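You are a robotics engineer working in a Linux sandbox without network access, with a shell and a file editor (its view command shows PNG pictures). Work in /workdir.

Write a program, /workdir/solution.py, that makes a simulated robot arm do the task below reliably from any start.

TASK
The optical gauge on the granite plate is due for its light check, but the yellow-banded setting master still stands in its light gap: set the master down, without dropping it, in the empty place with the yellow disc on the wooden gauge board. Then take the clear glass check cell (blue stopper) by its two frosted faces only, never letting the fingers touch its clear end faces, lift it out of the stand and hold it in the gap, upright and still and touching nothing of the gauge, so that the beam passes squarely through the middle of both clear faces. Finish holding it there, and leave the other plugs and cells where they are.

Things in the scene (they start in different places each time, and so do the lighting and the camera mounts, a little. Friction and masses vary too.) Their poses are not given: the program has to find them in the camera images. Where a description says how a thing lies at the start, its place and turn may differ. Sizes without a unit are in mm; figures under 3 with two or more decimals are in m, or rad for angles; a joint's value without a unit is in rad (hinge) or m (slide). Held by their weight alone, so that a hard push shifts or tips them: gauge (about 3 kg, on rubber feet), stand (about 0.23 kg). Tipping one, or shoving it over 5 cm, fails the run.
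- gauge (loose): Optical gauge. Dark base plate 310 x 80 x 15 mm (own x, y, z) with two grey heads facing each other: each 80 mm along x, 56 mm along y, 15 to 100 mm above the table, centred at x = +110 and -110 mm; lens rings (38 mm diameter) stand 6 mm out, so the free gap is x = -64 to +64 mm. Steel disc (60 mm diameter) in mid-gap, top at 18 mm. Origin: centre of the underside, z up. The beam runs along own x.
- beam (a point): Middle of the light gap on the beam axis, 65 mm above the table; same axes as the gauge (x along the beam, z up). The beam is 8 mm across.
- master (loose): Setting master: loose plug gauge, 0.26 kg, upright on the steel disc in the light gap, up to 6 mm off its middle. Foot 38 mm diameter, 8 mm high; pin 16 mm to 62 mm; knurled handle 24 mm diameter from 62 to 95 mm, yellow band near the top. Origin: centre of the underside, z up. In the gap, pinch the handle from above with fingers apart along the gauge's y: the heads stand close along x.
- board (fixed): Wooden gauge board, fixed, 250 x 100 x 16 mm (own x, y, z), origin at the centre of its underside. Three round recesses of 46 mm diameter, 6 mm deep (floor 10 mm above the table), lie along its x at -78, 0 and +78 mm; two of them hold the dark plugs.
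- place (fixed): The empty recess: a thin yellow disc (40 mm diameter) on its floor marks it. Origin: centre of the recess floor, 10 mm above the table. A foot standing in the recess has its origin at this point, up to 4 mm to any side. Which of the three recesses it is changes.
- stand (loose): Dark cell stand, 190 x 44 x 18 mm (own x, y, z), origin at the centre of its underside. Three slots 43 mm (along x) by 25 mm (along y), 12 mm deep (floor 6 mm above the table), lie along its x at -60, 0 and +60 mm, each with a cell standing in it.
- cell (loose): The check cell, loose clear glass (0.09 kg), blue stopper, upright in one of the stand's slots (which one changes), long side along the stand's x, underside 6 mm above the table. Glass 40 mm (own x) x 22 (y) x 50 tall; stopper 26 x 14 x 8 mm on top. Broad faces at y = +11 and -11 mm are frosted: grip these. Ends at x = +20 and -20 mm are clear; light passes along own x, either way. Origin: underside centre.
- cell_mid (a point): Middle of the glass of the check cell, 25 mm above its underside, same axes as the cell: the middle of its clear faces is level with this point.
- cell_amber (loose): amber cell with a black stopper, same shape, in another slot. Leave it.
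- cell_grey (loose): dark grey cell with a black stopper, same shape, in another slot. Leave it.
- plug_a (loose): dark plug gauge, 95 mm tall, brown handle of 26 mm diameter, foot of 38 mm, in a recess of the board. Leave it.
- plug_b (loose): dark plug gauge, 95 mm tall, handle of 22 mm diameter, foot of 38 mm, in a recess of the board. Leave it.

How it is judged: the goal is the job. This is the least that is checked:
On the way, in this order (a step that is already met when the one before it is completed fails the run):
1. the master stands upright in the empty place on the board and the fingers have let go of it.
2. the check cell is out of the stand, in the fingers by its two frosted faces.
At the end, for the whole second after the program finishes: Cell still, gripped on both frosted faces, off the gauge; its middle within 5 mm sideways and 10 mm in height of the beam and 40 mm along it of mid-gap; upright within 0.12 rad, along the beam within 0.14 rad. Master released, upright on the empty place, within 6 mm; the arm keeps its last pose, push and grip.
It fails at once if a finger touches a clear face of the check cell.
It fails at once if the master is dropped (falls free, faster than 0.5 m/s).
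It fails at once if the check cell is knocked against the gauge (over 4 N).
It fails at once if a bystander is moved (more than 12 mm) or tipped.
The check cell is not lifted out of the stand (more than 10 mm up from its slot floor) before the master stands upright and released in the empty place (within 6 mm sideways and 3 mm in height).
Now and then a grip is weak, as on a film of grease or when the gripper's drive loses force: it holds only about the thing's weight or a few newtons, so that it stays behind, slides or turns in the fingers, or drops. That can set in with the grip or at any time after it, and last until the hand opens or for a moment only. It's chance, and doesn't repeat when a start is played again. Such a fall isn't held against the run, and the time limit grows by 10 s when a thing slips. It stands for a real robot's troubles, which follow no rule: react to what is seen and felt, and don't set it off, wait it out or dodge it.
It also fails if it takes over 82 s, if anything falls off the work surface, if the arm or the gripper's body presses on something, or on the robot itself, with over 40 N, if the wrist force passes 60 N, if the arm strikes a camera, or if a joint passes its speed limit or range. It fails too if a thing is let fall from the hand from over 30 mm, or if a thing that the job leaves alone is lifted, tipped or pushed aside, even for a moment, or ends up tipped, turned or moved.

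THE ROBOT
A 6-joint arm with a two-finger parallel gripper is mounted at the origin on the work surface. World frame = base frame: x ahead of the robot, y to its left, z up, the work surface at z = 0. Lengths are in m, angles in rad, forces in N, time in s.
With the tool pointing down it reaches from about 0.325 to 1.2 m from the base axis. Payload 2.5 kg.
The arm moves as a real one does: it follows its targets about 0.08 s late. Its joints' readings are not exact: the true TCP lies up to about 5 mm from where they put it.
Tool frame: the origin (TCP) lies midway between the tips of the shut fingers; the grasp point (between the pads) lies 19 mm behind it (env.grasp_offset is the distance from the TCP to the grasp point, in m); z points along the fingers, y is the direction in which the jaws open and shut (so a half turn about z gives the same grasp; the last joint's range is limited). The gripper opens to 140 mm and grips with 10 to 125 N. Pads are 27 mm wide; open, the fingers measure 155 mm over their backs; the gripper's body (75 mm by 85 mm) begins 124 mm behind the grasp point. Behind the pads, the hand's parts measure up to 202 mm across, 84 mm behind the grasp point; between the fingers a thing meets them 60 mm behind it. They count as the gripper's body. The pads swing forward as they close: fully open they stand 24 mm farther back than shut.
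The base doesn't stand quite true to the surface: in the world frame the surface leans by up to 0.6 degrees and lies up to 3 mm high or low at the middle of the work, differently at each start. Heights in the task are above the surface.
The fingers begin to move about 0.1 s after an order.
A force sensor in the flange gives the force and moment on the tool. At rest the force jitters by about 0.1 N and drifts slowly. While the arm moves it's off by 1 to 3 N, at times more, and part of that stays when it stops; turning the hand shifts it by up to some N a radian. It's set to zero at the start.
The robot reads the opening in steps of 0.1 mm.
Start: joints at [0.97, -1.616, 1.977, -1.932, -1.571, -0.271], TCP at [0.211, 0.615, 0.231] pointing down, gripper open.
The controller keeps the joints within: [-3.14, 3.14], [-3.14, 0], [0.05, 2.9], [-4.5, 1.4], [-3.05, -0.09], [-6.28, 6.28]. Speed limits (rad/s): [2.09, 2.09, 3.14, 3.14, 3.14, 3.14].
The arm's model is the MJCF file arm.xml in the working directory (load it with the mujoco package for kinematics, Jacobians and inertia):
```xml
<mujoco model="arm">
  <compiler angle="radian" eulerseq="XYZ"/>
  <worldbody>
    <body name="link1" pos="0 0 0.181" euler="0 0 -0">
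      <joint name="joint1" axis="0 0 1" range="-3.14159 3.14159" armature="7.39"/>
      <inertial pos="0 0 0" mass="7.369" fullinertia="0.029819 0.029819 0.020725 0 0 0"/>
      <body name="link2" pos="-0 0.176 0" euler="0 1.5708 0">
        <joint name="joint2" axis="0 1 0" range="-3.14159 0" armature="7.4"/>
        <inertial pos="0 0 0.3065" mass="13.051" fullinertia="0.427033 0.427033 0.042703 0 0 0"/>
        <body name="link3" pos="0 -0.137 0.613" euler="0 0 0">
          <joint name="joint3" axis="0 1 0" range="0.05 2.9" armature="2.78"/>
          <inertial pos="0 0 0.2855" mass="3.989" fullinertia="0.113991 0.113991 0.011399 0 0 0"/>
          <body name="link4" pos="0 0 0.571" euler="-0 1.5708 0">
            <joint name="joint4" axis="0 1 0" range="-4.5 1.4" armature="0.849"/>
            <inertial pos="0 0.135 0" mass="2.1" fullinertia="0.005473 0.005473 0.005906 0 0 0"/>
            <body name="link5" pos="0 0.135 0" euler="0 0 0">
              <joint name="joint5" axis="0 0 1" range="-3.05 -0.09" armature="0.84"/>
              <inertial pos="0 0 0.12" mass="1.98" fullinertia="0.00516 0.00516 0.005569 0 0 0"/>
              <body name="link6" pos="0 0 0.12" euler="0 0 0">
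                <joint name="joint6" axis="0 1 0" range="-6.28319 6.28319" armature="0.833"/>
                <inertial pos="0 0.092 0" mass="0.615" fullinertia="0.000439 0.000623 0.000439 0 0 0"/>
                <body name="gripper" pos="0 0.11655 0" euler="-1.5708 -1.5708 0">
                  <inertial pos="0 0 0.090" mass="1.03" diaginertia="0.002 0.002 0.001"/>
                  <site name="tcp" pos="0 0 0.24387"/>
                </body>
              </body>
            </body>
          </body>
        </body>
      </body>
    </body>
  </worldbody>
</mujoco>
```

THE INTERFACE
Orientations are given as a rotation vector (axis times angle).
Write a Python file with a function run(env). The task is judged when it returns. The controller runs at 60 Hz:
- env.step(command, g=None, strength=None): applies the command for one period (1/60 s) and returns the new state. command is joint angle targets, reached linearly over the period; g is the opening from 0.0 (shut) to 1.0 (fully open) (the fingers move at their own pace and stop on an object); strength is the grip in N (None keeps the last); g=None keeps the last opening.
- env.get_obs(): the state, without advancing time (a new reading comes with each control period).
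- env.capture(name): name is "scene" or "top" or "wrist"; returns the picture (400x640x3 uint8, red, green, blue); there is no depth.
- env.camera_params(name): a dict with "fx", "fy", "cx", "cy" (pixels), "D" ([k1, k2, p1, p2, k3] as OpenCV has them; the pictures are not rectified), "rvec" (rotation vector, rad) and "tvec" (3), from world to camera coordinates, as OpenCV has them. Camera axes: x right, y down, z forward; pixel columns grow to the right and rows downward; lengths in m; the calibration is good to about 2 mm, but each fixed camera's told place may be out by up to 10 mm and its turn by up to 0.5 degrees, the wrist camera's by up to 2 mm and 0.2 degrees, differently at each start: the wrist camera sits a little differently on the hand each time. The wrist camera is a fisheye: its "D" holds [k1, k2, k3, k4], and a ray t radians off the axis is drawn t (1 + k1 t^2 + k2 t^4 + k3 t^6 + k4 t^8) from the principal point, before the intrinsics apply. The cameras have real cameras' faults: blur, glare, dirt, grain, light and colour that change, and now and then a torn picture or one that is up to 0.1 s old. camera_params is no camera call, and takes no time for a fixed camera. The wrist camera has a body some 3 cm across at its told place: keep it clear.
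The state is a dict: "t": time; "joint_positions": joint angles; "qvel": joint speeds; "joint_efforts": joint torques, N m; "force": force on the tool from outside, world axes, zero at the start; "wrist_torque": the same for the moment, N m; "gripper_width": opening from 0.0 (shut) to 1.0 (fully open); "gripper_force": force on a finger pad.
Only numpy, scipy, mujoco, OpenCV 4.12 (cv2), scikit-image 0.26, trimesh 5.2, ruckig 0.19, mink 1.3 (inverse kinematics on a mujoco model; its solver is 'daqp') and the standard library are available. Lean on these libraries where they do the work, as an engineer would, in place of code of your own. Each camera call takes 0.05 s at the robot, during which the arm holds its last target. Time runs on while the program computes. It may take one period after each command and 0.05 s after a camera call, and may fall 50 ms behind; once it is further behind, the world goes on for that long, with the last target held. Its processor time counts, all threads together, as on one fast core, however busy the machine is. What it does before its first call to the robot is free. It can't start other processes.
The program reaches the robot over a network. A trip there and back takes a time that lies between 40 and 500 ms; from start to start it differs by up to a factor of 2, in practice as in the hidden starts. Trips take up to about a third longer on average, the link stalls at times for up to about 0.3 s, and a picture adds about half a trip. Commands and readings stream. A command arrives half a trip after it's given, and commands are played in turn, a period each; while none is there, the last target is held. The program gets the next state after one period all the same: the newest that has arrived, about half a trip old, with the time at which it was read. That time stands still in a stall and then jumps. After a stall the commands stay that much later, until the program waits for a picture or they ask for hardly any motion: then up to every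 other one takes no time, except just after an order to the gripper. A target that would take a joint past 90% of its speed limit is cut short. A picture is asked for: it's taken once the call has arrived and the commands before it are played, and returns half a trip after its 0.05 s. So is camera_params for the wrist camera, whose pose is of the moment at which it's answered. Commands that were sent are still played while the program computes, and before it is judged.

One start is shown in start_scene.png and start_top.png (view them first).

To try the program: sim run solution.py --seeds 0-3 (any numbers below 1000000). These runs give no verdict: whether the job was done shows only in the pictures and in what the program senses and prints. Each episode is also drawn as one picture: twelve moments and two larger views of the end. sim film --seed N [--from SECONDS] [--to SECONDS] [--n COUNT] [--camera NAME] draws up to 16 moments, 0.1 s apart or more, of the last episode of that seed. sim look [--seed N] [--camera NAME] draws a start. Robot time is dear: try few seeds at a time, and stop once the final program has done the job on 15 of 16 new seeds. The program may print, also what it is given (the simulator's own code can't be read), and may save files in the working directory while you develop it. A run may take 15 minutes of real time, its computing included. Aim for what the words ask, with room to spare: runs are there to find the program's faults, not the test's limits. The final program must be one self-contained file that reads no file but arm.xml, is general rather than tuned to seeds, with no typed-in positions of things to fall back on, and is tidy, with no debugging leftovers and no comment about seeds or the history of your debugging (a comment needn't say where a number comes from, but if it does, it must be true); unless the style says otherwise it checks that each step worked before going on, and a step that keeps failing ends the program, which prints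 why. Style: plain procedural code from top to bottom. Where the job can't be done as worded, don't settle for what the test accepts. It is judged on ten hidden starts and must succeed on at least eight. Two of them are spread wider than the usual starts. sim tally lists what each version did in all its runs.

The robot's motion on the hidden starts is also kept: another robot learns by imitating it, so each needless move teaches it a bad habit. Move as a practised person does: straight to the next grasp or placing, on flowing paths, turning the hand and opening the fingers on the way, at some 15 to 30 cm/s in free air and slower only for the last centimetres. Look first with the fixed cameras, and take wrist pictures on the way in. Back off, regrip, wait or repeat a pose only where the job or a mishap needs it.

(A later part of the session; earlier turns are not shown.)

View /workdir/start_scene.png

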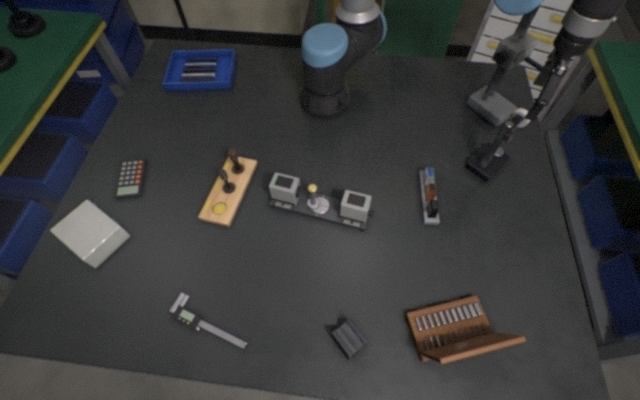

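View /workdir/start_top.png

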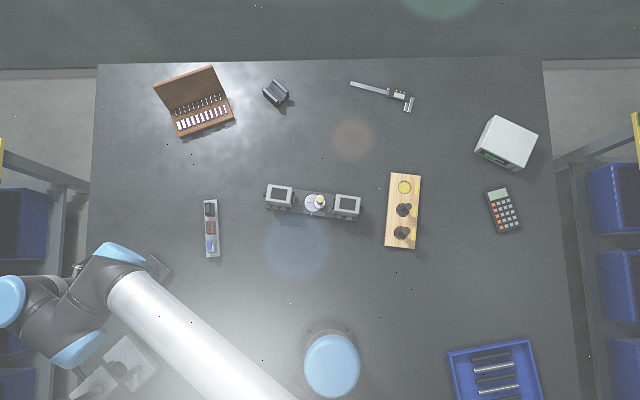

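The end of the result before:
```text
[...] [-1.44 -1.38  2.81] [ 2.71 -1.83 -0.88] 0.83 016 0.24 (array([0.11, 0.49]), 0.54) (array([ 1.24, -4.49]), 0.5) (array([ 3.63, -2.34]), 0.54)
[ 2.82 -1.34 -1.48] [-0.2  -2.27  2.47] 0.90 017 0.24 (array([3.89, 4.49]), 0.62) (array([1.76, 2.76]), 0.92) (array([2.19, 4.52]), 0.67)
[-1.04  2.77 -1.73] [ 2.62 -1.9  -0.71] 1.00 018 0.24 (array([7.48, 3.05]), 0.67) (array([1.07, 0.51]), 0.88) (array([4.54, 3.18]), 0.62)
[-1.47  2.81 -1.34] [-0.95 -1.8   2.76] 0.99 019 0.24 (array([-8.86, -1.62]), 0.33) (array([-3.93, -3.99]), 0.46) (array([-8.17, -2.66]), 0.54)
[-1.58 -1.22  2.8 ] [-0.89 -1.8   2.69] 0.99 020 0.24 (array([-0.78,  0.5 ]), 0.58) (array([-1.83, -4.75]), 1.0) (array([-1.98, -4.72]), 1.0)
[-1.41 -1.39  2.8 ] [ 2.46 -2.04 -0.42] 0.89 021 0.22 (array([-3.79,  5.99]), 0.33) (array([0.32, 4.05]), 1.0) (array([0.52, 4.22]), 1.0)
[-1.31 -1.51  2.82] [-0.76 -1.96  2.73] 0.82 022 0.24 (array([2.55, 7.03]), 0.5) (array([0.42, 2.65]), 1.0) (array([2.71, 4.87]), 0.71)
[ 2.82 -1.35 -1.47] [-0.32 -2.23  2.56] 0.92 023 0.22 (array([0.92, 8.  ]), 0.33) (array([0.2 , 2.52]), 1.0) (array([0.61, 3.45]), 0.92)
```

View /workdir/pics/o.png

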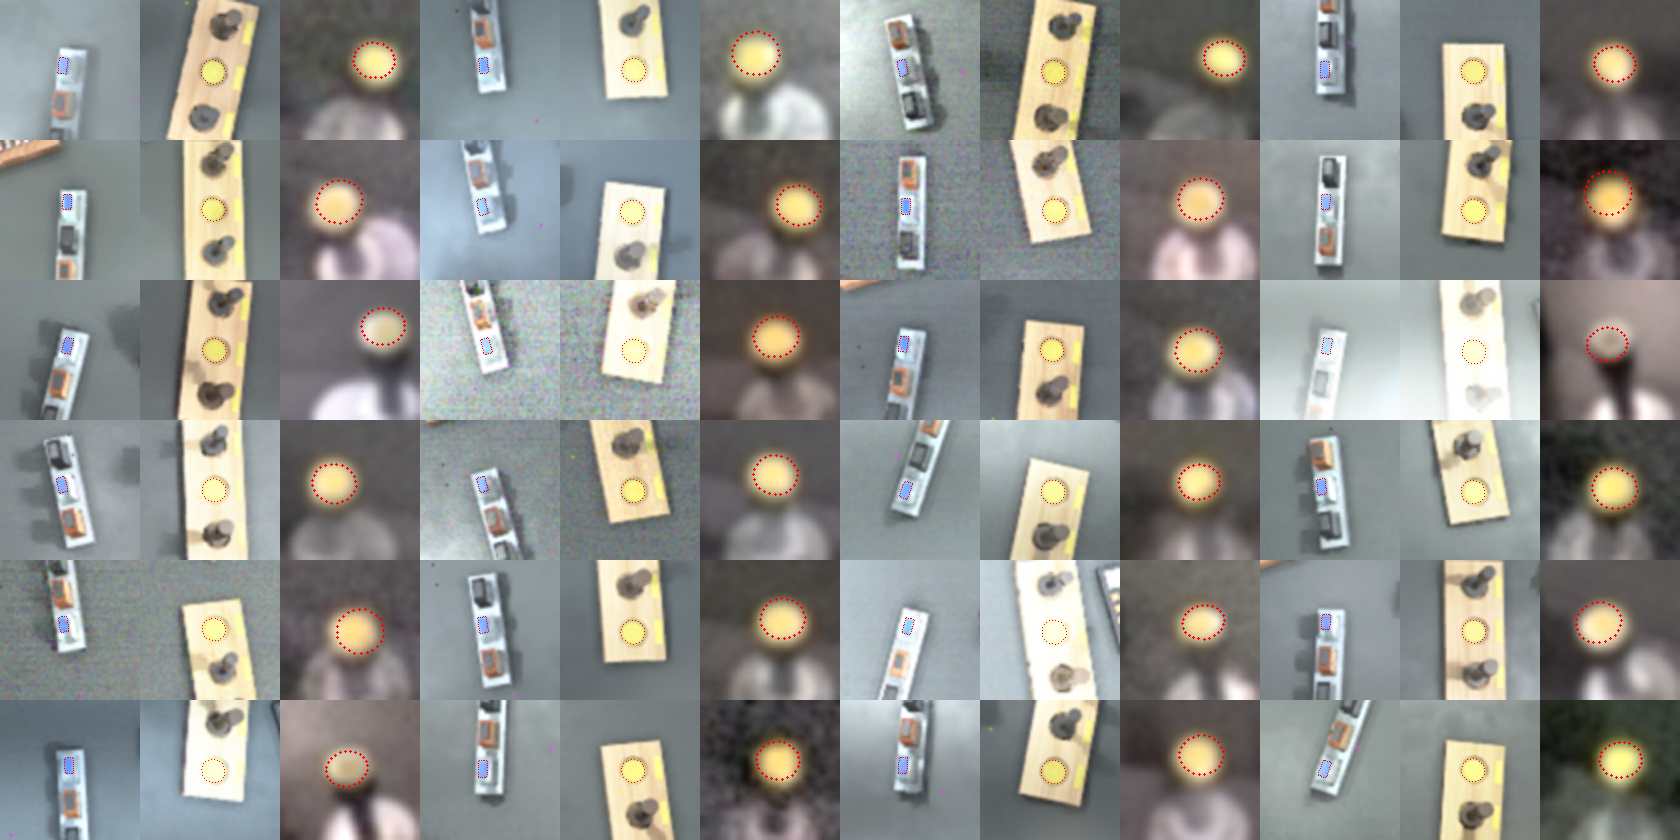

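```bash
cd /workdir; cat > dev/p_arm.py <<'E'
# ---------------------------------------------------------------- the arm

PERIOD = 1 / 60
FAST, NEAR, CREEP = 0.28, 0.12, 0.010  # speeds: in free air, between things, feeling for a floor
TURN_RATE = 1.2

MODEL = mujoco.MjModel.from_xml_path("arm.xml")
COMMANDED, MEASURED = mink.Configuration(MODEL), mink.Configuration(MODEL)
TCP_TASK = mink.FrameTask("tcp", "site", position_cost=1.0, orientation_cost=1.0)
POINTING_DOWN = np.diag([1.0, -1.0, -1.0])


def tool_frame(joints):
    MEASURED.update(joints)
    frame = MEASURED.get_transform_frame_to_world("tcp", "site")
    return frame.translation(), frame.rotation().as_matrix()


def tool_pose(robot):
    """Where the joint readings put the TCP."""
    position, axes = tool_frame(robot.state["joint_positions"])
    return np.append(position, nearest_yaw(np.arctan2(axes[1, 0], axes[0, 0]), robot.target[3]))


def connect(env):
    """The robot's state, with the cameras' calibrations and the wrist camera's place on the hand."""
    lenses = {name: env.camera_params(name) for name in ("top", "scene", "wrist")}
    state = env.get_obs()
    COMMANDED.update(state["joint_positions"])
    position, axes = tool_frame(state["joint_positions"])
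    camera_axes = Rotation.from_rotvec(lenses["wrist"]["rvec"]).as_matrix().T
    return SimpleNamespace(
        env=env, state=state, lenses=lenses, target=np.append(position, np.arctan2(axes[1, 0], axes[0, 0])),
        mount_axes=axes.T @ camera_axes, mount=axes.T @ (-camera_axes @ lenses["wrist"]["tvec"] - position))


def command(robot, pose, opening=None, strength=None):
    """One control period with the tool pointing down at a pose; the opening is in m."""
    TCP_TASK.set_target(mink.SE3.from_rotation_and_translation(
        mink.SO3.from_matrix(turn(pose[3]) @ POINTING_DOWN), pose[:3]))
    for _ in range(2):
        COMMANDED.integrate_inplace(mink.solve_ik(COMMANDED, [TCP_TASK], 1.0, "daqp", 1e-9), 1.0)
    robot.target = pose
    robot.state = robot.env.step(COMMANDED.q, None if opening is None else opening / STROKE, strength)


def hold(robot, seconds):
    for _ in range(round(seconds / PERIOD)):
        command(robot, robot.target)


def flowing_path(start, legs):
    """Poses, a period apart, along legs of (pose, speed), with the corners and speed changes rounded."""
    poses, times = [start], [0.0]
    for pose, speed in legs:
        change = pose - poses[-1]
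        times.append(times[-1] + max(np.linalg.norm(change[:3]) / speed, abs(change[3]) / TURN_RATE, 1e-3))
        poses.append(pose)
    window = np.hanning(35)
    clock = np.arange(-0.25, times[-1] + 0.3, PERIOD)
    corners = np.column_stack([np.interp(clock, times, column) for column in np.transpose(poses)])
    return ndimage.convolve1d(corners, window / window.sum(), axis=0, mode="nearest")


def glide(robot, legs, opening=None, trouble=None):
    """Follow the legs, setting the opening half-way.  Brakes and returns False on trouble."""
    path = flowing_path(robot.target, legs)
    for i, pose in enumerate(path):
        previous = robot.target
        command(robot, pose, opening if 2 * i >= len(path) else None)
        if trouble and trouble():
            for share in np.linspace(1, 0, 10)[1:]:
                command(robot, robot.target + share * (pose - previous))
            return False
    return True


def gap(robot):
    return robot.state["gripper_width"] * STROKE


def pinch(robot, width, strength):
    """Close the fingers; True if they came to rest on something of the given width."""
    command(robot, robot.target, 0.0, strength)
    history = []
    for _ in range(150):
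        command(robot, robot.target)
        history.append((robot.state["t"], gap(robot)))
        earlier = [g for t, g in history if t <= robot.state["t"] - 0.08]
        if earlier and abs(earlier[-1] - gap(robot)) < 0.0003 and gap(robot) < width + 0.004:
            break
    return abs(gap(robot) - width) < 0.004


def let_go(robot, opening):
    command(robot, robot.target, opening)
    for _ in range(120):
        command(robot, robot.target)
        if gap(robot) > opening - 0.02:
            return
    raise Failure("the fingers do not open")


def wrist_view(robot):
    """A wrist picture, taken once the lagging arm has caught up."""
    hold(robot, 0.1)
    view = make_view(robot.env.capture("wrist"), robot.lenses["wrist"], fisheye=True)
    robot.state = robot.env.get_obs()
    position, axes = tool_frame(robot.state["joint_positions"])
    view.centre, view.axes = position + axes @ robot.mount, axes @ robot.mount_axes
    return view


def fixed_view(robot, name):
    return make_view(robot.env.capture(name), robot.lenses[name])


E
cat > dev/p_job0.py <<'E'
def at(pose,z): return np.array([pose[0],pose[1],z,pose[3]])
def run(env):
    np.set_printoptions(precision=4,suppress=True,linewidth=200)
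    robot=connect(env); note=env.note
    V=[fixed_view(robot,n) for n in ('top','scene')]
    gauge,board,rx,cell=survey(V)
    gauge[3]=nearest_yaw(gauge[3],robot.target[3])
    hover=offset(gauge,z=0.15); s=robot.target
    glide(robot,[(at(s+0.25*(hover-s),s[2]+0.03),FAST),(at(s+0.85*(hover-s),0.2),FAST),(hover,FAST)],0.056)
    w=wrist_view(robot); note('gauge',gauge)
    tp=tool_pose(robot)
    f,q=fit([w],finger_outline(gap(robot)),tp,[.002,.002,1e-5,1e-5],.004); d=turn(-tp[3])@(f-tp)[:3]; print('fingers',d*1e3,q)
    robot.mount=robot.mount-POINTING_DOWN@d; w.centre=w.centre-(f-tp)[:3]
    g,q=fit([w],GAUGE,gauge,[.02,.02,.005,.05],.026,.025); print('gauge',g,g-gauge,q)
    sh=(g-gauge)*[1,1,1,0]; board=board+sh; cell=cell+sh; gauge=g
    for v in V: v.centre=v.centre+sh[:3]
    m,q=fit([w]+V,MASTER,offset(g,z=DISC_TOP),[.01,.01,1e-4,1e-4],.02); print('master',1e3*turn(-g[3])@(m-g)[:3],q)
    note('master',m)
    grip=offset(m,z=0.058)
    glide(robot,[(at(grip,grip[2]+0.045),NEAR),(grip,NEAR)])
    print('pinch',pinch(robot,HANDLE_WIDTH,25),gap(robot),robot.state['gripper_force'],robot.state['t']); note('pinched',grip)
    place=offset(board,rx,0,RECESS_FLOOR); place[3]=grip[3]
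    top=g[2]+0.198; e=at(place,top-0.01)
    glide(robot,[(at(grip,top-0.03),0.2),(at(grip+0.12*(e-grip),top),FAST),(e,FAST)])
    w=wrist_view(robot); note('board',board)
    b,q=fit([w],BOARD,board,[.02,.02,.004,.05],.02,.025); print('board',b,b-board,q,gap(robot),robot.state['force'])
    place=offset(b,rx,0,RECESS_FLOOR); place[3]=grip[3]; e=offset(place,z=0.058)
    glide(robot,[(offset(e,z=0.06),0.2),(offset(e,z=0.005),NEAR)])
    note('creep',e); f0=robot.state['force'][2]
    for i in range(70):
        command(robot,offset(robot.target,z=-CREEP*PERIOD))
        if robot.state['force'][2]-f0>3: break
    print('touch',1e3*(tool_pose(robot)-e)[2],1e3*(robot.target-e)[2],robot.state['force']); note('touch',e)
    let_go(robot,0.056)
    wrist_view(robot); note('released',e)
    cell[3]=nearest_yaw(cell[3],grip[3]); h=offset(cell,z=0.10); s=robot.target
    up=at(s,g[2]+0.15)
    glide(robot,[(at(s,g[2]+0.125),0.2),(at(s+0.08*(h-s),up[2]),FAST),(at(s+0.85*(h-s),up[2]),FAST),(h,FAST)])
    w=wrist_view(robot); note('cell',cell); fixed_view(robot,'scene'); fixed_view(robot,'top')
    c,q=find_cell_in_stand([w],cell,[.02,.02,.004,.05],.016,.025); print('cell',c,c-cell,q)
    grip=offset(c,z=0.021)
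    glide(robot,[(at(grip,grip[2]+0.05),NEAR),(grip,NEAR)])
    print('pinch',pinch(robot,CELL_WIDTH,25),gap(robot),robot.state['gripper_force'],robot.state['t']); note('pinched',grip)
    e=offset(g,z=0.155)
    glide(robot,[(offset(grip,z=0.02),NEAR),(at(grip,0.11),FAST),(at(grip+0.2*(e-grip),e[2]+0.005),FAST),(e,FAST)])
    w=wrist_view(robot); note('held',g); print('held',gap(robot),robot.state['force'])
    e=offset(g,z=BEAM_HEIGHT-0.025+0.021)
    glide(robot,[(e,NEAR)])
    w=wrist_view(robot); note('final',g); fixed_view(robot,'scene'); fixed_view(robot,'top')
E
cat > dev/rec.py <<'E'


_run=run
class _Rec:
    def __init__(s,env): s.env=env; s.log=[]; s.pics=[]; s.notes=[]; s.params={}; s.grasp_offset=env.grasp_offset
    def step(s,q,g=None,strength=None):
        o=s.env.step(q,g,strength); s.log.append((np.array(q),g,strength,o)); return o
    def get_obs(s): return s.env.get_obs()
    def capture(s,n):
        im=s.env.capture(n); s.pics.append((n,im,s.env.get_obs(),len(s.log))); return im
    def camera_params(s,n):
        p=s.params[n]=s.env.camera_params(n); s.q0=s.env.get_obs()['joint_positions']; return p
    def note(s,k,v): s.notes.append((k,np.array(v),len(s.pics)-1,len(s.log)))
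def run(env):
    import pickle,traceback,time
    r=_Rec(env)
    try: _run(r)
    except Exception: print(traceback.format_exc())
    finally:
        tag='%08d_%d'%(abs(r.params['top']['tvec'][0])*1e9%1e8,time.time()%1e6); print('TAG',tag)
        pickle.dump({k:v for k,v in r.__dict__.items() if k!='env'},open('data/run_%s.pkl'%tag,'wb'))
E
cat > dev/go.sh <<'E'
#!/bin/bash
# usage: go.sh file seeds
cd /workdir; sim run $1 --seeds $2 | tee /tmp/last.log | grep -v 'drawn'
python - <<'P'
import re,os,glob
t=open('/tmp/last.log').read()
for blk in re.split(r'(?m)^(?=seed \d+:)',t):
    m=re.match(r'seed (\d+):',blk); g=re.search(r'TAG (\S+)',blk)
    if m and g:
        n=len(glob.glob('data/ep_%s_*'%m[1])); os.rename('data/run_%s.pkl'%g[1],'data/ep_%s_%d.pkl'%(m[1],n))
P
ls -t pics/film* | head -1
E
chmod +x dev/go.sh; cat dev/p_{head,vision,find,arm,job0}.py dev/rec.py > dev/v0.py; dev/go.sh dev/v0.py 1-3
```

```text
seed 1: ran (22.61 s, 0.28 s of it while the program computed)
  peaks (forces smoothed over 0.04 s; joint_speed as a share of its limit): {'wrist_N': 22.0, 'joint_speed': 0.27}
  printed:
    fingers [-0.4207  1.5559  0.0001] 0.8754904495947704
    gauge [ 0.6448  0.0658 -0.0046  1.8341] [-0.0023 -0.0091 -0.0046 -0.0067] 0.9224863469497477
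    master [-9.8093  9.2141 17.999 ] 0.5833333333333334
    pinch True 0.022644 28.442260099109262 5.8167
    board [ 0.5776 -0.3129 -0.0053  0.0159] [-0.0006 -0.002  -0.0007 -0.0064] 0.8482860519203995 0.022644 [ 1.1976  1.9868 -2.6486]
    touch 1.8041999152894754 0.16666666666680097 [1.4109 2.4156 5.5794]
    cell [0.5125 0.3919 0.0029 3.271 ] [-0.0001 -0.001   0.0014 -0.0005] 0.8895640574163829
    pinch True 0.021114 24.6356463432312 16.6833
    held 0.0 [1.3901 1.7474 0.2917]
    TAG 48814594_222439
seed 2: ran (22.98 s, 0.33 s of it while the program computed)
  peaks (forces smoothed over 0.04 s; joint_speed as a share of its limit): {'wrist_N': 38.15, 'joint_speed': 0.48}
  printed:
    fingers [-1.018   0.7616 -0.    ] 0.6978931151436822
    gauge [ 0.4374  0.0373 -0.0041  1.3182] [-0.0087 -0.0058 -0.0041 -0.0095] 0.9583333333333334
    master [11.659   6.9672 18.0006] 0.9166666666666666
    pinch True 0.022746 27.340141308959574 5.775
    board [ 0.3769 -0.2688 -0.0049  2.9592] [-0.0006  0.0011 -0.0008 -0.0102] 0.9147728843108003 0.022746 [-0.0588  0.3154 -2.7471]
    touch -1.7457744436620848 -4.166666666666568 [-0.7831  0.2477  1.0856]
    cell [0.4103 0.3918 0.0046 0.246 ] [ 0.0003 -0.003   0.0026 -0.0062] 0.9581537184015587
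    pinch True 0.021114 24.746663868427277 16.9417
    held 0.021114 [ 0.1136  0.4228 -1.2293]
    TAG 12531139_222432
seed 3: ran (23.35 s, 0.33 s of it while the program computed)
  peaks (forces smoothed over 0.04 s; joint_speed as a share of its limit): {'wrist_N': 30.65, 'joint_speed': 0.58}
  printed:
    fingers [-0.7801  0.3572 -0.    ] 0.47616223771575605
    gauge [ 0.4472  0.0353 -0.0043  1.6149] [-0.0071  0.0045 -0.0043 -0.0058] 1.0
    master [-1.5244 -0.7541 17.9966] 0.8333333333333334
    pinch True 0.022644 27.230522632598877 5.7667
    board [ 0.4267 -0.3011 -0.0035  0.0032] [-0.0002  0.0023  0.0008 -0.0045] 0.8804347826086957 0.022644 [-0.4847 -0.0418 -3.2624]
    touch -1.6063852037164623 -3.499999999999823 [-1.8989 -0.4348  4.0847]
    cell [0.3419 0.3617 0.0018 0.0445] [ 0.0027 -0.0011  0.0002 -0.011 ] 1.0
    pinch True 0.021012 24.727942049503326 17.225
    held 0.021012 [-0.186   0.3471 -1.4332]
    TAG 28958328_222431
3 run
pics/film_32_3.png
```

View /workdir/pics/film_32_1.png

```bash
cd /workdir; python -c "import matplotlib" ; cat > dev/lib.py <<'E'
import pickle,glob,time,sys,os
os.chdir('/workdir')
exec(''.join(open('dev/p_%s.py'%n).read() for n in ('head','vision','find','arm')))
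np.set_printoptions(precision=2,suppress=True,linewidth=200)
def load(n): return SimpleNamespace(**pickle.load(open(n if '/' in n else 'data/ep_%s.pkl'%n,'rb')))
def trace(E,t0,t1,k=2):
    for q,g,s,o in E.log[::k]:
        if t0<=o['t']<=t1: print('%.2f'%o['t'],1e3*tool_frame(o['joint_positions'])[0],'cz %.1f'%(1e3*tool_frame(q)[0][2]),'gap %.1f gf %.1f'%(o['gripper_width']*140,o['gripper_force']),o['force'],o['wrist_torque'])
E
cat > dev/e.py <<'E'
from lib import *
E=load('1_0'); trace(E,16.0,20,3)
print(); E=load('2_0'); t=E.log[[n for n in E.notes if n[0]=='creep'][0][3]][3]['t']; trace(E,t-.3,t+2.2,2)
E
python dev/e.py
```

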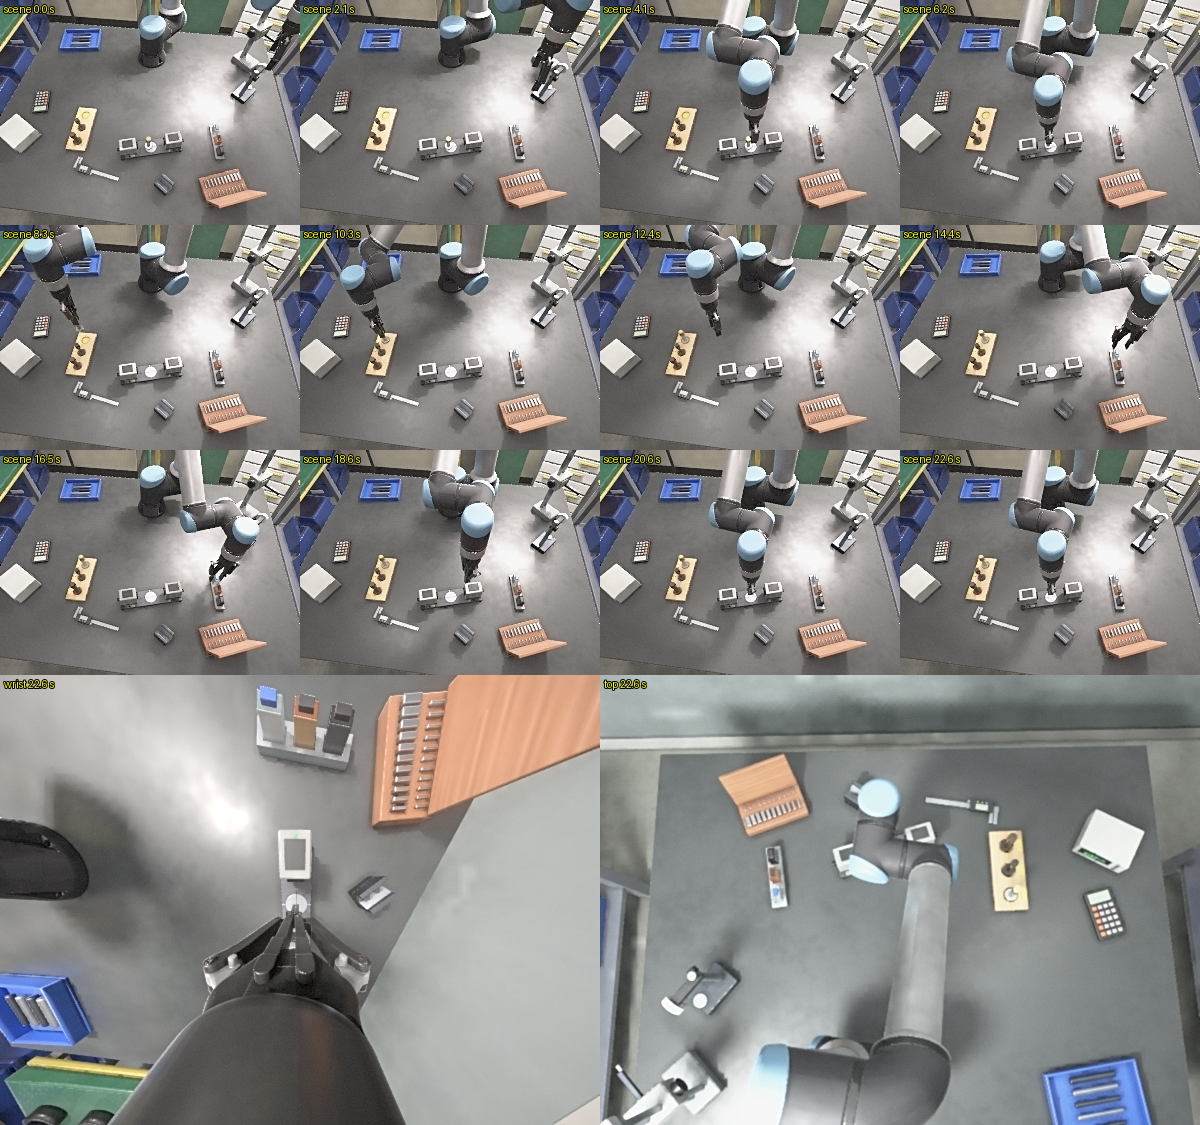

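```text
16.02 [512.47 391.85  42.46] cz 25.2 gap 56.0 gf 0.0 [-1.01  6.47  0.11] [ 0.04  0.01 -0.11]
16.07 [512.43 391.84  38.11] cz 24.3 gap 56.0 gf 0.0 [-1.07  5.75 -1.17] [ 0.04  0.02 -0.11]
16.14 [512.33 391.79  31.4 ] cz 24.0 gap 56.0 gf 0.0 [-1.14  5.99 -0.83] [ 0.03  0.02 -0.09]
16.19 [512.29 391.77  28.14] cz 23.9 gap 56.0 gf 0.0 [-0.9   6.3  -0.64] [ 0.05 -0.01 -0.11]
16.23 [512.28 391.76  26.23] cz 23.9 gap 56.0 gf 0.0 [-0.66  6.75 -0.42] [ 0.04  0.02 -0.11]
16.29 [512.28 391.76  24.61] cz 23.9 gap 56.0 gf 0.0 [-0.33  6.79 -0.08] [ 0.04  0.01 -0.1 ]
16.34 [512.33 391.78  24.  ] cz 23.9 gap 56.0 gf 0.0 [-0.48  6.34  0.04] [ 0.04  0.04 -0.09]
16.39 [512.37 391.82  23.79] cz 23.9 gap 56.0 gf 0.0 [-0.52  6.38  0.07] [ 0.05  0.01 -0.1 ]
16.42 [512.39 391.81  23.78] cz 23.9 gap 56.0 gf 0.0 [-0.43  6.32  0.08] [ 0.04  0.01 -0.11]
16.49 [512.45 391.84  23.82] cz 23.9 gap 46.1 gf 0.0 [-0.67  6.36  0.3 ] [ 0.05  0.01 -0.08]
16.54 [512.47 391.85  23.84] cz 23.9 gap 33.7 gf 0.0 [-0.69  6.2   0.33] [ 0.05  0.02 -0.1 ]
16.59 [512.47 391.88  23.84] cz 23.9 gap 21.3 gf 12.4 [-2.43  3.52 10.57] [-1.37  0.35 -0.11]
16.64 [512.59 391.9   23.96] cz 23.9 gap 21.1 gf 24.6 [0.07 6.56 1.1 ] [ 0.06 -0.12 -0.12]
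16.68 [512.6  391.91  23.97] cz 23.9 gap 21.1 gf 24.6 [-0.38  6.48  1.26] [ 0.05 -0.11 -0.08]
16.73 [512.61 391.9   23.97] cz 23.9 gap 21.1 gf 24.6 [-0.35  6.37  1.43] [ 0.06 -0.08 -0.1 ]
16.78 [512.61 391.91  23.97] cz 24.0 gap 21.1 gf 24.7 [-0.66  6.44  1.2 ] [ 0.05 -0.06 -0.11]
16.83 [512.6  391.9   23.96] cz 24.6 gap 21.1 gf 24.7 [-0.47  6.4   1.08] [ 0.04 -0.08 -0.11]
16.88 [512.52 391.88  23.9 ] cz 25.8 gap 21.8 gf 5.7 [-0.49  6.39  0.1 ] [ 0.09 -0.05 -0.1 ]
16.93 [512.47 391.86  23.91] cz 28.1 gap 21.9 gf 2.6 [-0.44  6.5  -0.06] [ 0.08 -0.02 -0.1 ]
16.99 [512.41 391.83  24.19] cz 31.8 gap 21.9 gf 2.4 [-0.87  6.41 -0.14] [ 0.1   0.04 -0.1 ]
17.04 [512.36 391.83  24.89] cz 37.3 gap 21.9 gf 2.3 [-0.66  6.33 -0.55] [ 0.11  0.01 -0.11]
17.09 [512.32 391.8   26.37] cz 44.7 gap 21.9 gf 2.2 [-0.59  6.51 -1.19] [ 0.09  0.02 -0.09]
17.14 [512.24 391.76  28.94] cz 54.1 gap 21.9 gf 2.1 [-0.74  7.   -1.43] [ 0.12  0.01 -0.1 ]
17.19 [512.17 391.73  33.03] cz 65.0 gap 21.9 gf 1.9 [-0.4   7.61 -2.87] [ 0.11  0.03 -0.12]
17.24 [512.12 391.7   38.92] cz 76.8 gap 21.9 gf 1.7 [-0.37  5.88 -2.7 ] [ 0.1   0.01 -0.11]
17.29 [512.1  391.68  46.75] cz 88.8 gap 21.9 gf 1.4 [-0.08  5.84 -1.95] [ 0.1   0.01 -0.08]
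17.33 [512.16 391.61  54.68] cz 100.3 gap 20.5 gf 0.0 [-0.95  5.51 -2.95] [ 0.09  0.03 -0.11]
17.38 [512.39 391.24  65.54] cz 111.0 gap 9.5 gf 0.0 [-1.33  6.16 -2.89] [ 0.13  0.04 -0.09]
17.44 [513.13 389.88  79.31] cz 120.5 gap 0.2 gf 0.0 [-1.09  7.11  0.04] [ 0.16  0.04 -0.1 ]
17.48 [513.85 388.37  87.3 ] cz 129.0 gap 0.0 gf 0.0 [ 0.08  6.82 -0.33] [ 0.19  0.07 -0.11]
17.52 [515.14 385.5   97.06] cz 136.3 gap 0.0 gf 0.0 [0.12 8.19 0.03] [ 0.2   0.08 -0.1 ]
17.59 [518.69 377.15 113.16] cz 142.5 gap 0.0 gf 0.0 [-1.19  8.54  0.24] [ 0.22  0.09 -0.1 ]
17.64 [521.85 369.51 122.43] cz 147.4 gap 0.0 gf 0.0 [-1.14  3.6   1.59] [-0.35 -0.03 -0.11]
17.69 [524.82 362.97 129.01] cz 150.9 gap 0.0 gf 0.0 [-0.36  9.62 -0.08] [ 0.34  0.1  -0.1 ]
17.74 [527.87 354.35 134.85] cz 153.0 gap 0.0 gf 0.0 [-1.34 10.04 -0.26] [ 0.21  0.12 -0.12]
17.79 [532.08 343.92 140.86] cz 154.1 gap 0.0 gf 0.0 [0.19 6.39 0.04] [ 0.12  0.06 -0.09]
17.83 [535.99 334.52 145.28] cz 154.4 gap 0.0 gf 0.0 [0.22 7.18 0.87] [ 0.11  0.02 -0.1 ]
17.88 [540.87 322.74 149.43] cz 154.3 gap 0.0 gf 0.0 [2.01 6.98 2.17] [ 0.09  0.01 -0.08]
17.94 [546.68 308.48 152.57] cz 154.0 gap 0.0 gf 0.0 [2.44 6.82 0.08] [ 0.07  0.02 -0.07]
17.98 [550.07 300.14 153.63] cz 153.8 gap 0.0 gf 0.0 [0.52 6.01 1.13] [ 0.06  0.04 -0.08]
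18.03 [556.04 285.28 154.44] cz 153.5 gap 0.0 gf 0.0 [0.98 6.98 0.29] [ 0.07 -0.   -0.1 ]
18.09 [562.11 270.22 154.47] cz 153.3 gap 0.0 gf 0.0 [2.82 4.42 0.34] [ 0.04 -0.01 -0.08]
18.13 [566.41 259.41 154.26] cz 153.0 gap 0.0 gf 0.0 [ 1.11  6.5  -0.09] [ 0.02  0.02 -0.09]
18.18 [571.63 246.43 153.97] cz 152.8 gap 0.0 gf 0.0 [1.62 5.54 0.81] [ 0.05  0.   -0.07]
18.24 [577.75 231.28 153.64] cz 152.5 gap 0.0 gf 0.0 [2.25 5.98 1.71] [ 0.04  0.01 -0.08]
18.29 [583.01 218.31 153.39] cz 152.3 gap 0.0 gf 0.0 [ 1.73  4.9  -0.7 ] [ 0.05 -0.01 -0.08]
18.34 [588.26 205.34 153.13] cz 152.0 gap 0.0 gf 0.0 [2.73 5.17 0.61] [ 0.04  0.01 -0.06]
18.39 [593.53 192.38 152.88] cz 151.8 gap 0.0 gf 0.0 [ 3.36  3.97 -0.18] [ 0.05  0.02 -0.05]
18.44 [598.79 179.4  152.62] cz 151.5 gap 0.0 gf 0.0 [1.39 4.69 1.49] [ 0.03  0.01 -0.04]
18.49 [604.06 166.44 152.38] cz 151.3 gap 0.0 gf 0.0 [-0.13  4.55  1.38] [ 0.02  0.01 -0.05]
18.54 [609.32 153.46 152.14] cz 151.1 gap 0.0 gf 0.0 [-0.4   2.93  1.73] [ 0.02 -0.01 -0.04]
18.59 [614.58 140.5  151.88] cz 150.9 gap 0.0 gf 0.0 [ 0.65  4.49 -0.38] [ 0.03  0.   -0.06]
18.64 [619.84 127.56 151.64] cz 150.7 gap 0.0 gf 0.0 [1.59 2.26 1.08] [ 0.02 -0.01 -0.04]
18.69 [624.98 114.86 151.39] cz 150.6 gap 0.0 gf 0.0 [2.13 1.31 1.2 ] [-0.02 -0.03 -0.06]
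18.74 [629.88 102.8  151.16] cz 150.5 gap 0.0 gf 0.0 [0.71 1.1  1.2 ] [-0.08 -0.04 -0.05]
18.78 [633.6   93.61 150.97] cz 150.5 gap 0.0 gf 0.0 [-0.16  2.92  1.47] [-0.12 -0.05 -0.03]
18.84 [638.    82.73 150.76] cz 150.4 gap 0.0 gf 0.0 [1.53 1.91 0.51] [-0.17 -0.09 -0.02]
18.88 [640.44  76.68 150.63] cz 150.4 gap 0.0 gf 0.0 [1.73 0.34 1.3 ] [-0.18 -0.09 -0.02]
18.94 [642.82  70.75 150.51] cz 150.4 gap 0.0 gf 0.0 [ 1.88  0.33 -0.08] [-0.16 -0.08 -0.02]
18.99 [644.    67.8  150.43] cz 150.4 gap 0.0 gf 0.0 [ 1.42  1.45 -0.21] [-0.11 -0.05 -0.03]
19.03 [644.52  66.51 150.41] cz 150.4 gap 0.0 gf 0.0 [1.08 1.34 0.13] [-0.09 -0.   -0.02]
19.28 [644.81  65.79 150.43] cz 150.4 gap 0.0 gf 0.0 [ 1.26  1.98 -0.09] [ 0.04  0.01 -0.02]
19.32 [644.81  65.79 150.43] cz 150.3 gap 0.0 gf 0.0 [ 1.3   1.85 -0.12] [ 0.03  0.   -0.02]
19.36 [644.8   65.8  150.42] cz 149.9 gap 0.0 gf 0.0 [ 1.28  1.98 -0.14] [ 0.04 -0.   -0.03]
19.43 [644.8   65.8  150.42] cz 149.0 gap 0.0 gf 0.0 [1.46 1.9  0.04] [ 0.04  0.01 -0.01]
19.48 [644.82  65.8  150.34] cz 147.1 gap 0.0 gf 0.0 [ 1.37  1.51 -0.07] [ 0.03 -0.   -0.03]
19.53 [644.84  65.79 150.04] cz 144.3 gap 0.0 gf 0.0 [1.49 1.55 0.04] [ 0.04  0.   -0.03]
19.58 [644.89  65.8  149.36] cz 140.5 gap 0.0 gf 0.0 [1.33 1.63 0.49] [ 0.03  0.   -0.03]
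19.63 [644.94  65.78 147.96] cz 135.7 gap 0.0 gf 0.0 [1.04 1.78 0.78] [ 0.01  0.   -0.01]
19.68 [645.    65.78 145.63] cz 130.2 gap 0.0 gf 0.0 [0.08 1.35 1.1 ] [ 0.04  0.03 -0.01]
19.73 [645.03  65.77 142.27] cz 124.4 gap 0.0 gf 0.0 [1.03 1.45 0.89] [ 0.03  0.01 -0.03]
19.77 [645.03  65.78 138.69] cz 118.4 gap 0.0 gf 0.0 [2.33 0.57 0.7 ] [ 0.03  0.02 -0.01]
19.82 [644.91  65.79 133.92] cz 112.4 gap 0.0 gf 0.0 [2.24 1.32 0.75] [ 0.04  0.05 -0.03]
19.88 [644.94  65.79 128.84] cz 106.4 gap 0.0 gf 0.0 [1.87 1.9  0.53] [ 0.04 -0.01 -0.01]
19.93 [644.94  65.79 123.12] cz 100.4 gap 0.0 gf 0.0 [ 1.15  1.5  -0.24] [ 0.02  0.01 -0.02]
19.98 [644.88  65.79 116.12] cz 94.4 gap 0.0 gf 0.0 [0.04 1.94 0.33] [ 0.05  0.01 -0.01]

9.33 [ 376.75 -268.58   89.03] cz 72.9 gap 22.7 gf 27.0 [ 0.84 -0.2  -2.52] [ 0.01 -0.01  0.01]
9.36 [ 376.77 -268.59   86.34] cz 71.2 gap 22.7 gf 27.0 [ 0.51  0.36 -1.81] [ 0.04 -0.01  0.  ]
9.38 [ 376.75 -268.58   83.69] cz 70.0 gap 22.7 gf 27.0 [-0.38 -0.15 -2.62] [ 0.04  0.   -0.01]
9.43 [ 376.76 -268.59   78.89] cz 69.1 gap 22.7 gf 27.0 [ 1.26  0.71 -2.43] [ 0.02  0.   -0.01]
9.47 [ 376.7  -268.52   76.05] cz 68.6 gap 22.7 gf 27.0 [ 0.6   0.14 -3.59] [0.04 0.02 0.01]
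9.50 [ 376.67 -268.46   73.66] cz 68.3 gap 22.7 gf 27.0 [ 0.04 -0.73 -4.03] [ 0.04  0.02 -0.01]
9.52 [ 376.66 -268.44   72.63] cz 68.2 gap 22.7 gf 27.0 [-0.26 -0.82 -3.91] [ 0.04  0.02 -0.  ]
9.54 [ 376.64 -268.42   71.32] cz 68.1 gap 22.7 gf 27.0 [ 0.18 -0.56 -4.1 ] [ 0.04  0.01 -0.02]
9.59 [ 376.63 -268.4    69.43] cz 68.1 gap 22.7 gf 27.0 [-0.08 -0.39 -3.43] [ 0.03 -0.   -0.  ]
9.62 [ 376.65 -268.43   68.89] cz 68.0 gap 22.7 gf 27.0 [-0.12 -0.07 -3.31] [ 0.05  0.03 -0.02]
9.62 [ 376.65 -268.43   68.89] cz 67.6 gap 22.7 gf 27.0 [-0.12 -0.07 -3.31] [ 0.05  0.03 -0.02]
9.62 [ 376.65 -268.43   68.89] cz 67.3 gap 22.7 gf 27.0 [-0.12 -0.07 -3.31] [ 0.05  0.03 -0.02]
9.73 [ 376.7  -268.5    67.85] cz 67.0 gap 22.7 gf 27.0 [ 0.07 -0.14 -2.7 ] [0.03 0.01 0.01]
9.77 [ 376.73 -268.54   67.84] cz 66.6 gap 22.7 gf 27.0 [ 0.37  0.13 -2.53] [ 0.03 -0.    0.01]
9.80 [ 376.74 -268.56   67.85] cz 66.3 gap 22.7 gf 27.0 [ 0.27 -0.03 -2.43] [ 0.04 -0.    0.01]
9.83 [ 376.75 -268.57   67.86] cz 66.0 gap 22.7 gf 27.0 [ 0.15  0.05 -2.31] [0.03 0.01 0.02]
9.86 [ 376.77 -268.59   67.81] cz 65.6 gap 22.7 gf 27.0 [ 0.24  0.08 -2.36] [0.04 0.03 0.01]
9.90 [ 376.79 -268.63   67.58] cz 65.3 gap 22.7 gf 27.0 [ 0.09 -0.09 -2.53] [ 0.04 -0.02 -0.01]
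9.93 [ 376.79 -268.64   67.3 ] cz 65.0 gap 22.7 gf 27.0 [-0.01 -0.38 -2.83] [ 0.03  0.02 -0.01]
9.97 [ 376.78 -268.62   66.97] cz 64.6 gap 22.7 gf 27.0 [-0.06 -0.34 -2.38] [0.04 0.01 0.01]
10.00 [ 376.78 -268.61   66.64] cz 64.3 gap 22.7 gf 27.0 [-0.14 -0.04 -2.36] [ 0.04  0.   -0.  ]
10.03 [ 376.77 -268.61   66.29] cz 64.0 gap 22.7 gf 27.0 [-0.13  0.23 -2.21] [ 0.03  0.   -0.  ]
10.06 [ 376.77 -268.61   66.04] cz 63.6 gap 22.7 gf 27.0 [ 0.17 -0.12 -2.31] [ 0.04 -0.01 -0.  ]
10.10 [ 376.77 -268.6    65.62] cz 63.3 gap 22.7 gf 27.0 [ 0.25 -0.16 -3.11] [0.06 0.02 0.02]
10.13 [ 376.76 -268.6    65.28] cz 63.0 gap 22.7 gf 27.0 [ 0.28 -0.44 -2.88] [0.05 0.02 0.02]
10.17 [ 376.77 -268.6    64.95] cz 62.6 gap 22.7 gf 27.0 [ 0.22 -0.21 -2.77] [ 0.05  0.01 -0.01]
10.20 [ 376.77 -268.6    64.63] cz 62.3 gap 22.7 gf 27.0 [-0.05 -0.4  -2.69] [0.04 0.02 0.01]
10.22 [ 376.77 -268.6    64.46] cz 62.0 gap 22.7 gf 27.0 [ 0.17 -0.22 -2.7 ] [0.04 0.02 0.01]
10.26 [ 376.77 -268.6    64.04] cz 61.6 gap 22.7 gf 27.0 [ 0.07 -0.57 -2.75] [0.02 0.02 0.  ]
10.30 [ 376.76 -268.6    63.62] cz 61.3 gap 22.7 gf 27.0 [ 0.41 -0.37 -3.11] [0.05 0.02 0.02]
10.33 [ 376.76 -268.6    63.29] cz 61.0 gap 22.7 gf 27.0 [ 0.31 -0.18 -2.99] [ 0.04  0.02 -0.  ]
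10.36 [ 376.77 -268.6    63.04] cz 60.6 gap 22.7 gf 27.0 [ 0.33 -0.42 -2.8 ] [ 0.05  0.02 -0.  ]
10.39 [ 376.77 -268.6    62.71] cz 60.3 gap 22.7 gf 27.0 [-0.05 -0.   -2.67] [ 0.04  0.01 -0.01]
10.43 [ 376.77 -268.59   62.37] cz 60.0 gap 22.7 gf 27.0 [-0.   -0.24 -2.81] [ 0.05  0.01 -0.02]
10.46 [ 376.77 -268.6    62.04] cz 59.6 gap 22.7 gf 27.0 [ 0.11 -0.21 -2.7 ] [0.05 0.02 0.01]
10.50 [ 376.77 -268.6    61.62] cz 59.3 gap 22.7 gf 27.0 [-0.14 -0.16 -2.79] [0.06 0.   0.  ]
10.53 [ 376.77 -268.6    61.37] cz 59.0 gap 22.7 gf 27.4 [-0.78  0.25  1.09] [-0.01  0.23 -0.  ]
10.57 [ 376.88 -268.91   61.21] cz 59.0 gap 22.7 gf 28.1 [-2.52  0.6   8.94] [0.42 0.85 0.01]
10.60 [ 377.03 -269.15   61.13] cz 59.0 gap 22.7 gf 28.6 [-3.23  2.03 14.91] [ 0.9   1.05 -0.01]
10.63 [ 377.2  -269.4    61.07] cz 59.0 gap 22.7 gf 29.1 [-3.67  3.23 19.5 ] [1.32 1.25 0.01]
10.66 [ 377.33 -269.57   61.01] cz 59.0 gap 22.7 gf 29.4 [-3.58  4.46 23.83] [1.64 1.42 0.  ]
10.70 [ 377.54 -269.89   60.94] cz 59.0 gap 22.7 gf 30.1 [-4.19  6.17 30.65] [2.08 1.7  0.02]
10.73 [ 377.69 -270.12   60.87] cz 59.0 gap 22.7 gf 30.6 [-5.3   6.74 35.68] [2.42 1.93 0.03]
10.76 [ 377.82 -270.3    60.84] cz 59.0 gap 22.7 gf 30.8 [-5.38  7.16 38.06] [2.59 2.02 0.01]
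10.80 [ 377.95 -270.5    60.83] cz 59.0 gap 22.7 gf 30.8 [-5.4   6.85 38.28] [2.59 1.97 0.01]
10.83 [ 377.95 -270.5    60.77] cz 59.0 gap 25.1 gf 0.0 [ 1.15 -1.97  2.56] [-0.16 -0.18 -0.  ]
10.85 [ 377.73 -270.12   60.36] cz 59.0 gap 28.7 gf 0.0 [-0.4  -0.42 -0.36] [0.07 0.07 0.  ]
10.90 [ 377.14 -269.17   59.39] cz 59.0 gap 40.9 gf 0.0 [ 0.12 -0.02  0.2 ] [0.07 0.04 0.  ]
10.93 [ 377.01 -268.97   59.17] cz 59.0 gap 47.2 gf 0.0 [ 0.25 -0.4   0.08] [ 0.07  0.03 -0.01]
10.97 [ 376.93 -268.86   59.03] cz 59.0 gap 55.2 gf 0.0 [ 0.18 -0.16 -0.08] [ 0.03  0.02 -0.02]
11.28 [ 376.91 -268.82   58.95] cz 59.0 gap 56.0 gf 0.0 [ 0.24 -0.37  0.23] [0.04 0.02 0.  ]
11.30 [ 376.91 -268.82   58.95] cz 59.0 gap 56.0 gf 0.0 [ 0.26 -0.42  0.03] [0.03 0.   0.  ]
11.33 [ 376.91 -268.82   58.95] cz 59.1 gap 56.0 gf 0.0 [ 0.33 -0.25 -0.16] [ 0.02  0.02 -0.  ]
11.37 [ 376.91 -268.82   58.95] cz 59.5 gap 56.0 gf 0.0 [ 0.48 -0.52  0.1 ] [ 0.03  0.01 -0.  ]
11.39 [ 376.91 -268.81   58.95] cz 60.2 gap 56.0 gf 0.0 [ 0.2  -0.52  0.01] [0.04 0.01 0.  ]
11.44 [ 376.91 -268.82   58.96] cz 61.4 gap 56.0 gf 0.0 [ 0.31 -0.71 -0.12] [ 0.03 -0.01 -0.  ]
11.47 [ 376.89 -268.81   59.01] cz 63.2 gap 56.0 gf 0.0 [ 0.18 -0.73  0.02] [ 0.05  0.02 -0.01]
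11.50 [ 376.88 -268.79   59.1 ] cz 65.8 gap 56.0 gf 0.0 [ 0.2  -0.71 -0.31] [ 0.05 -0.   -0.01]
11.53 [ 376.86 -268.75   59.4 ] cz 69.1 gap 56.0 gf 0.0 [ 0.45 -0.5  -0.66] [0.03 0.02 0.01]
11.57 [ 376.84 -268.72   59.99] cz 73.2 gap 56.0 gf 0.0 [ 0.15 -0.46 -0.98] [ 0.03  0.   -0.01]
11.61 [ 376.8  -268.68   61.36] cz 78.1 gap 56.0 gf 0.0 [-0.07  0.25 -1.34] [0.03 0.02 0.01]
11.63 [ 376.77 -268.64   62.61] cz 83.5 gap 56.0 gf 0.0 [ 0.02  0.26 -1.65] [0.04 0.02 0.01]
11.66 [ 376.74 -268.59   64.22] cz 89.3 gap 56.0 gf 0.0 [ 0.18  0.11 -1.39] [ 0.04  0.02 -0.01]
11.71 [ 376.71 -268.55   68.71] cz 95.4 gap 56.0 gf 0.0 [ 0.17  0.33 -1.  ] [0.02 0.01 0.  ]
11.74 [ 376.7  -268.53   72.65] cz 101.5 gap 56.0 gf 0.0 [ 0.32  0.79 -0.55] [0.05 0.02 0.01]
11.78 [ 376.72 -268.51   77.31] cz 107.5 gap 56.0 gf 0.0 [ 0.39 -0.13 -0.64] [0.03 0.01 0.  ]
11.81 [ 376.76 -268.39   82.58] cz 113.2 gap 56.0 gf 0.0 [ 0.4  -0.98  0.19] [-0.03  0.    0.02]
Traceback (most recent call last):
  File "<string>", line 1, in <module>
    import matplotlib
ModuleNotFoundError: No module named 'matplotlib'
```

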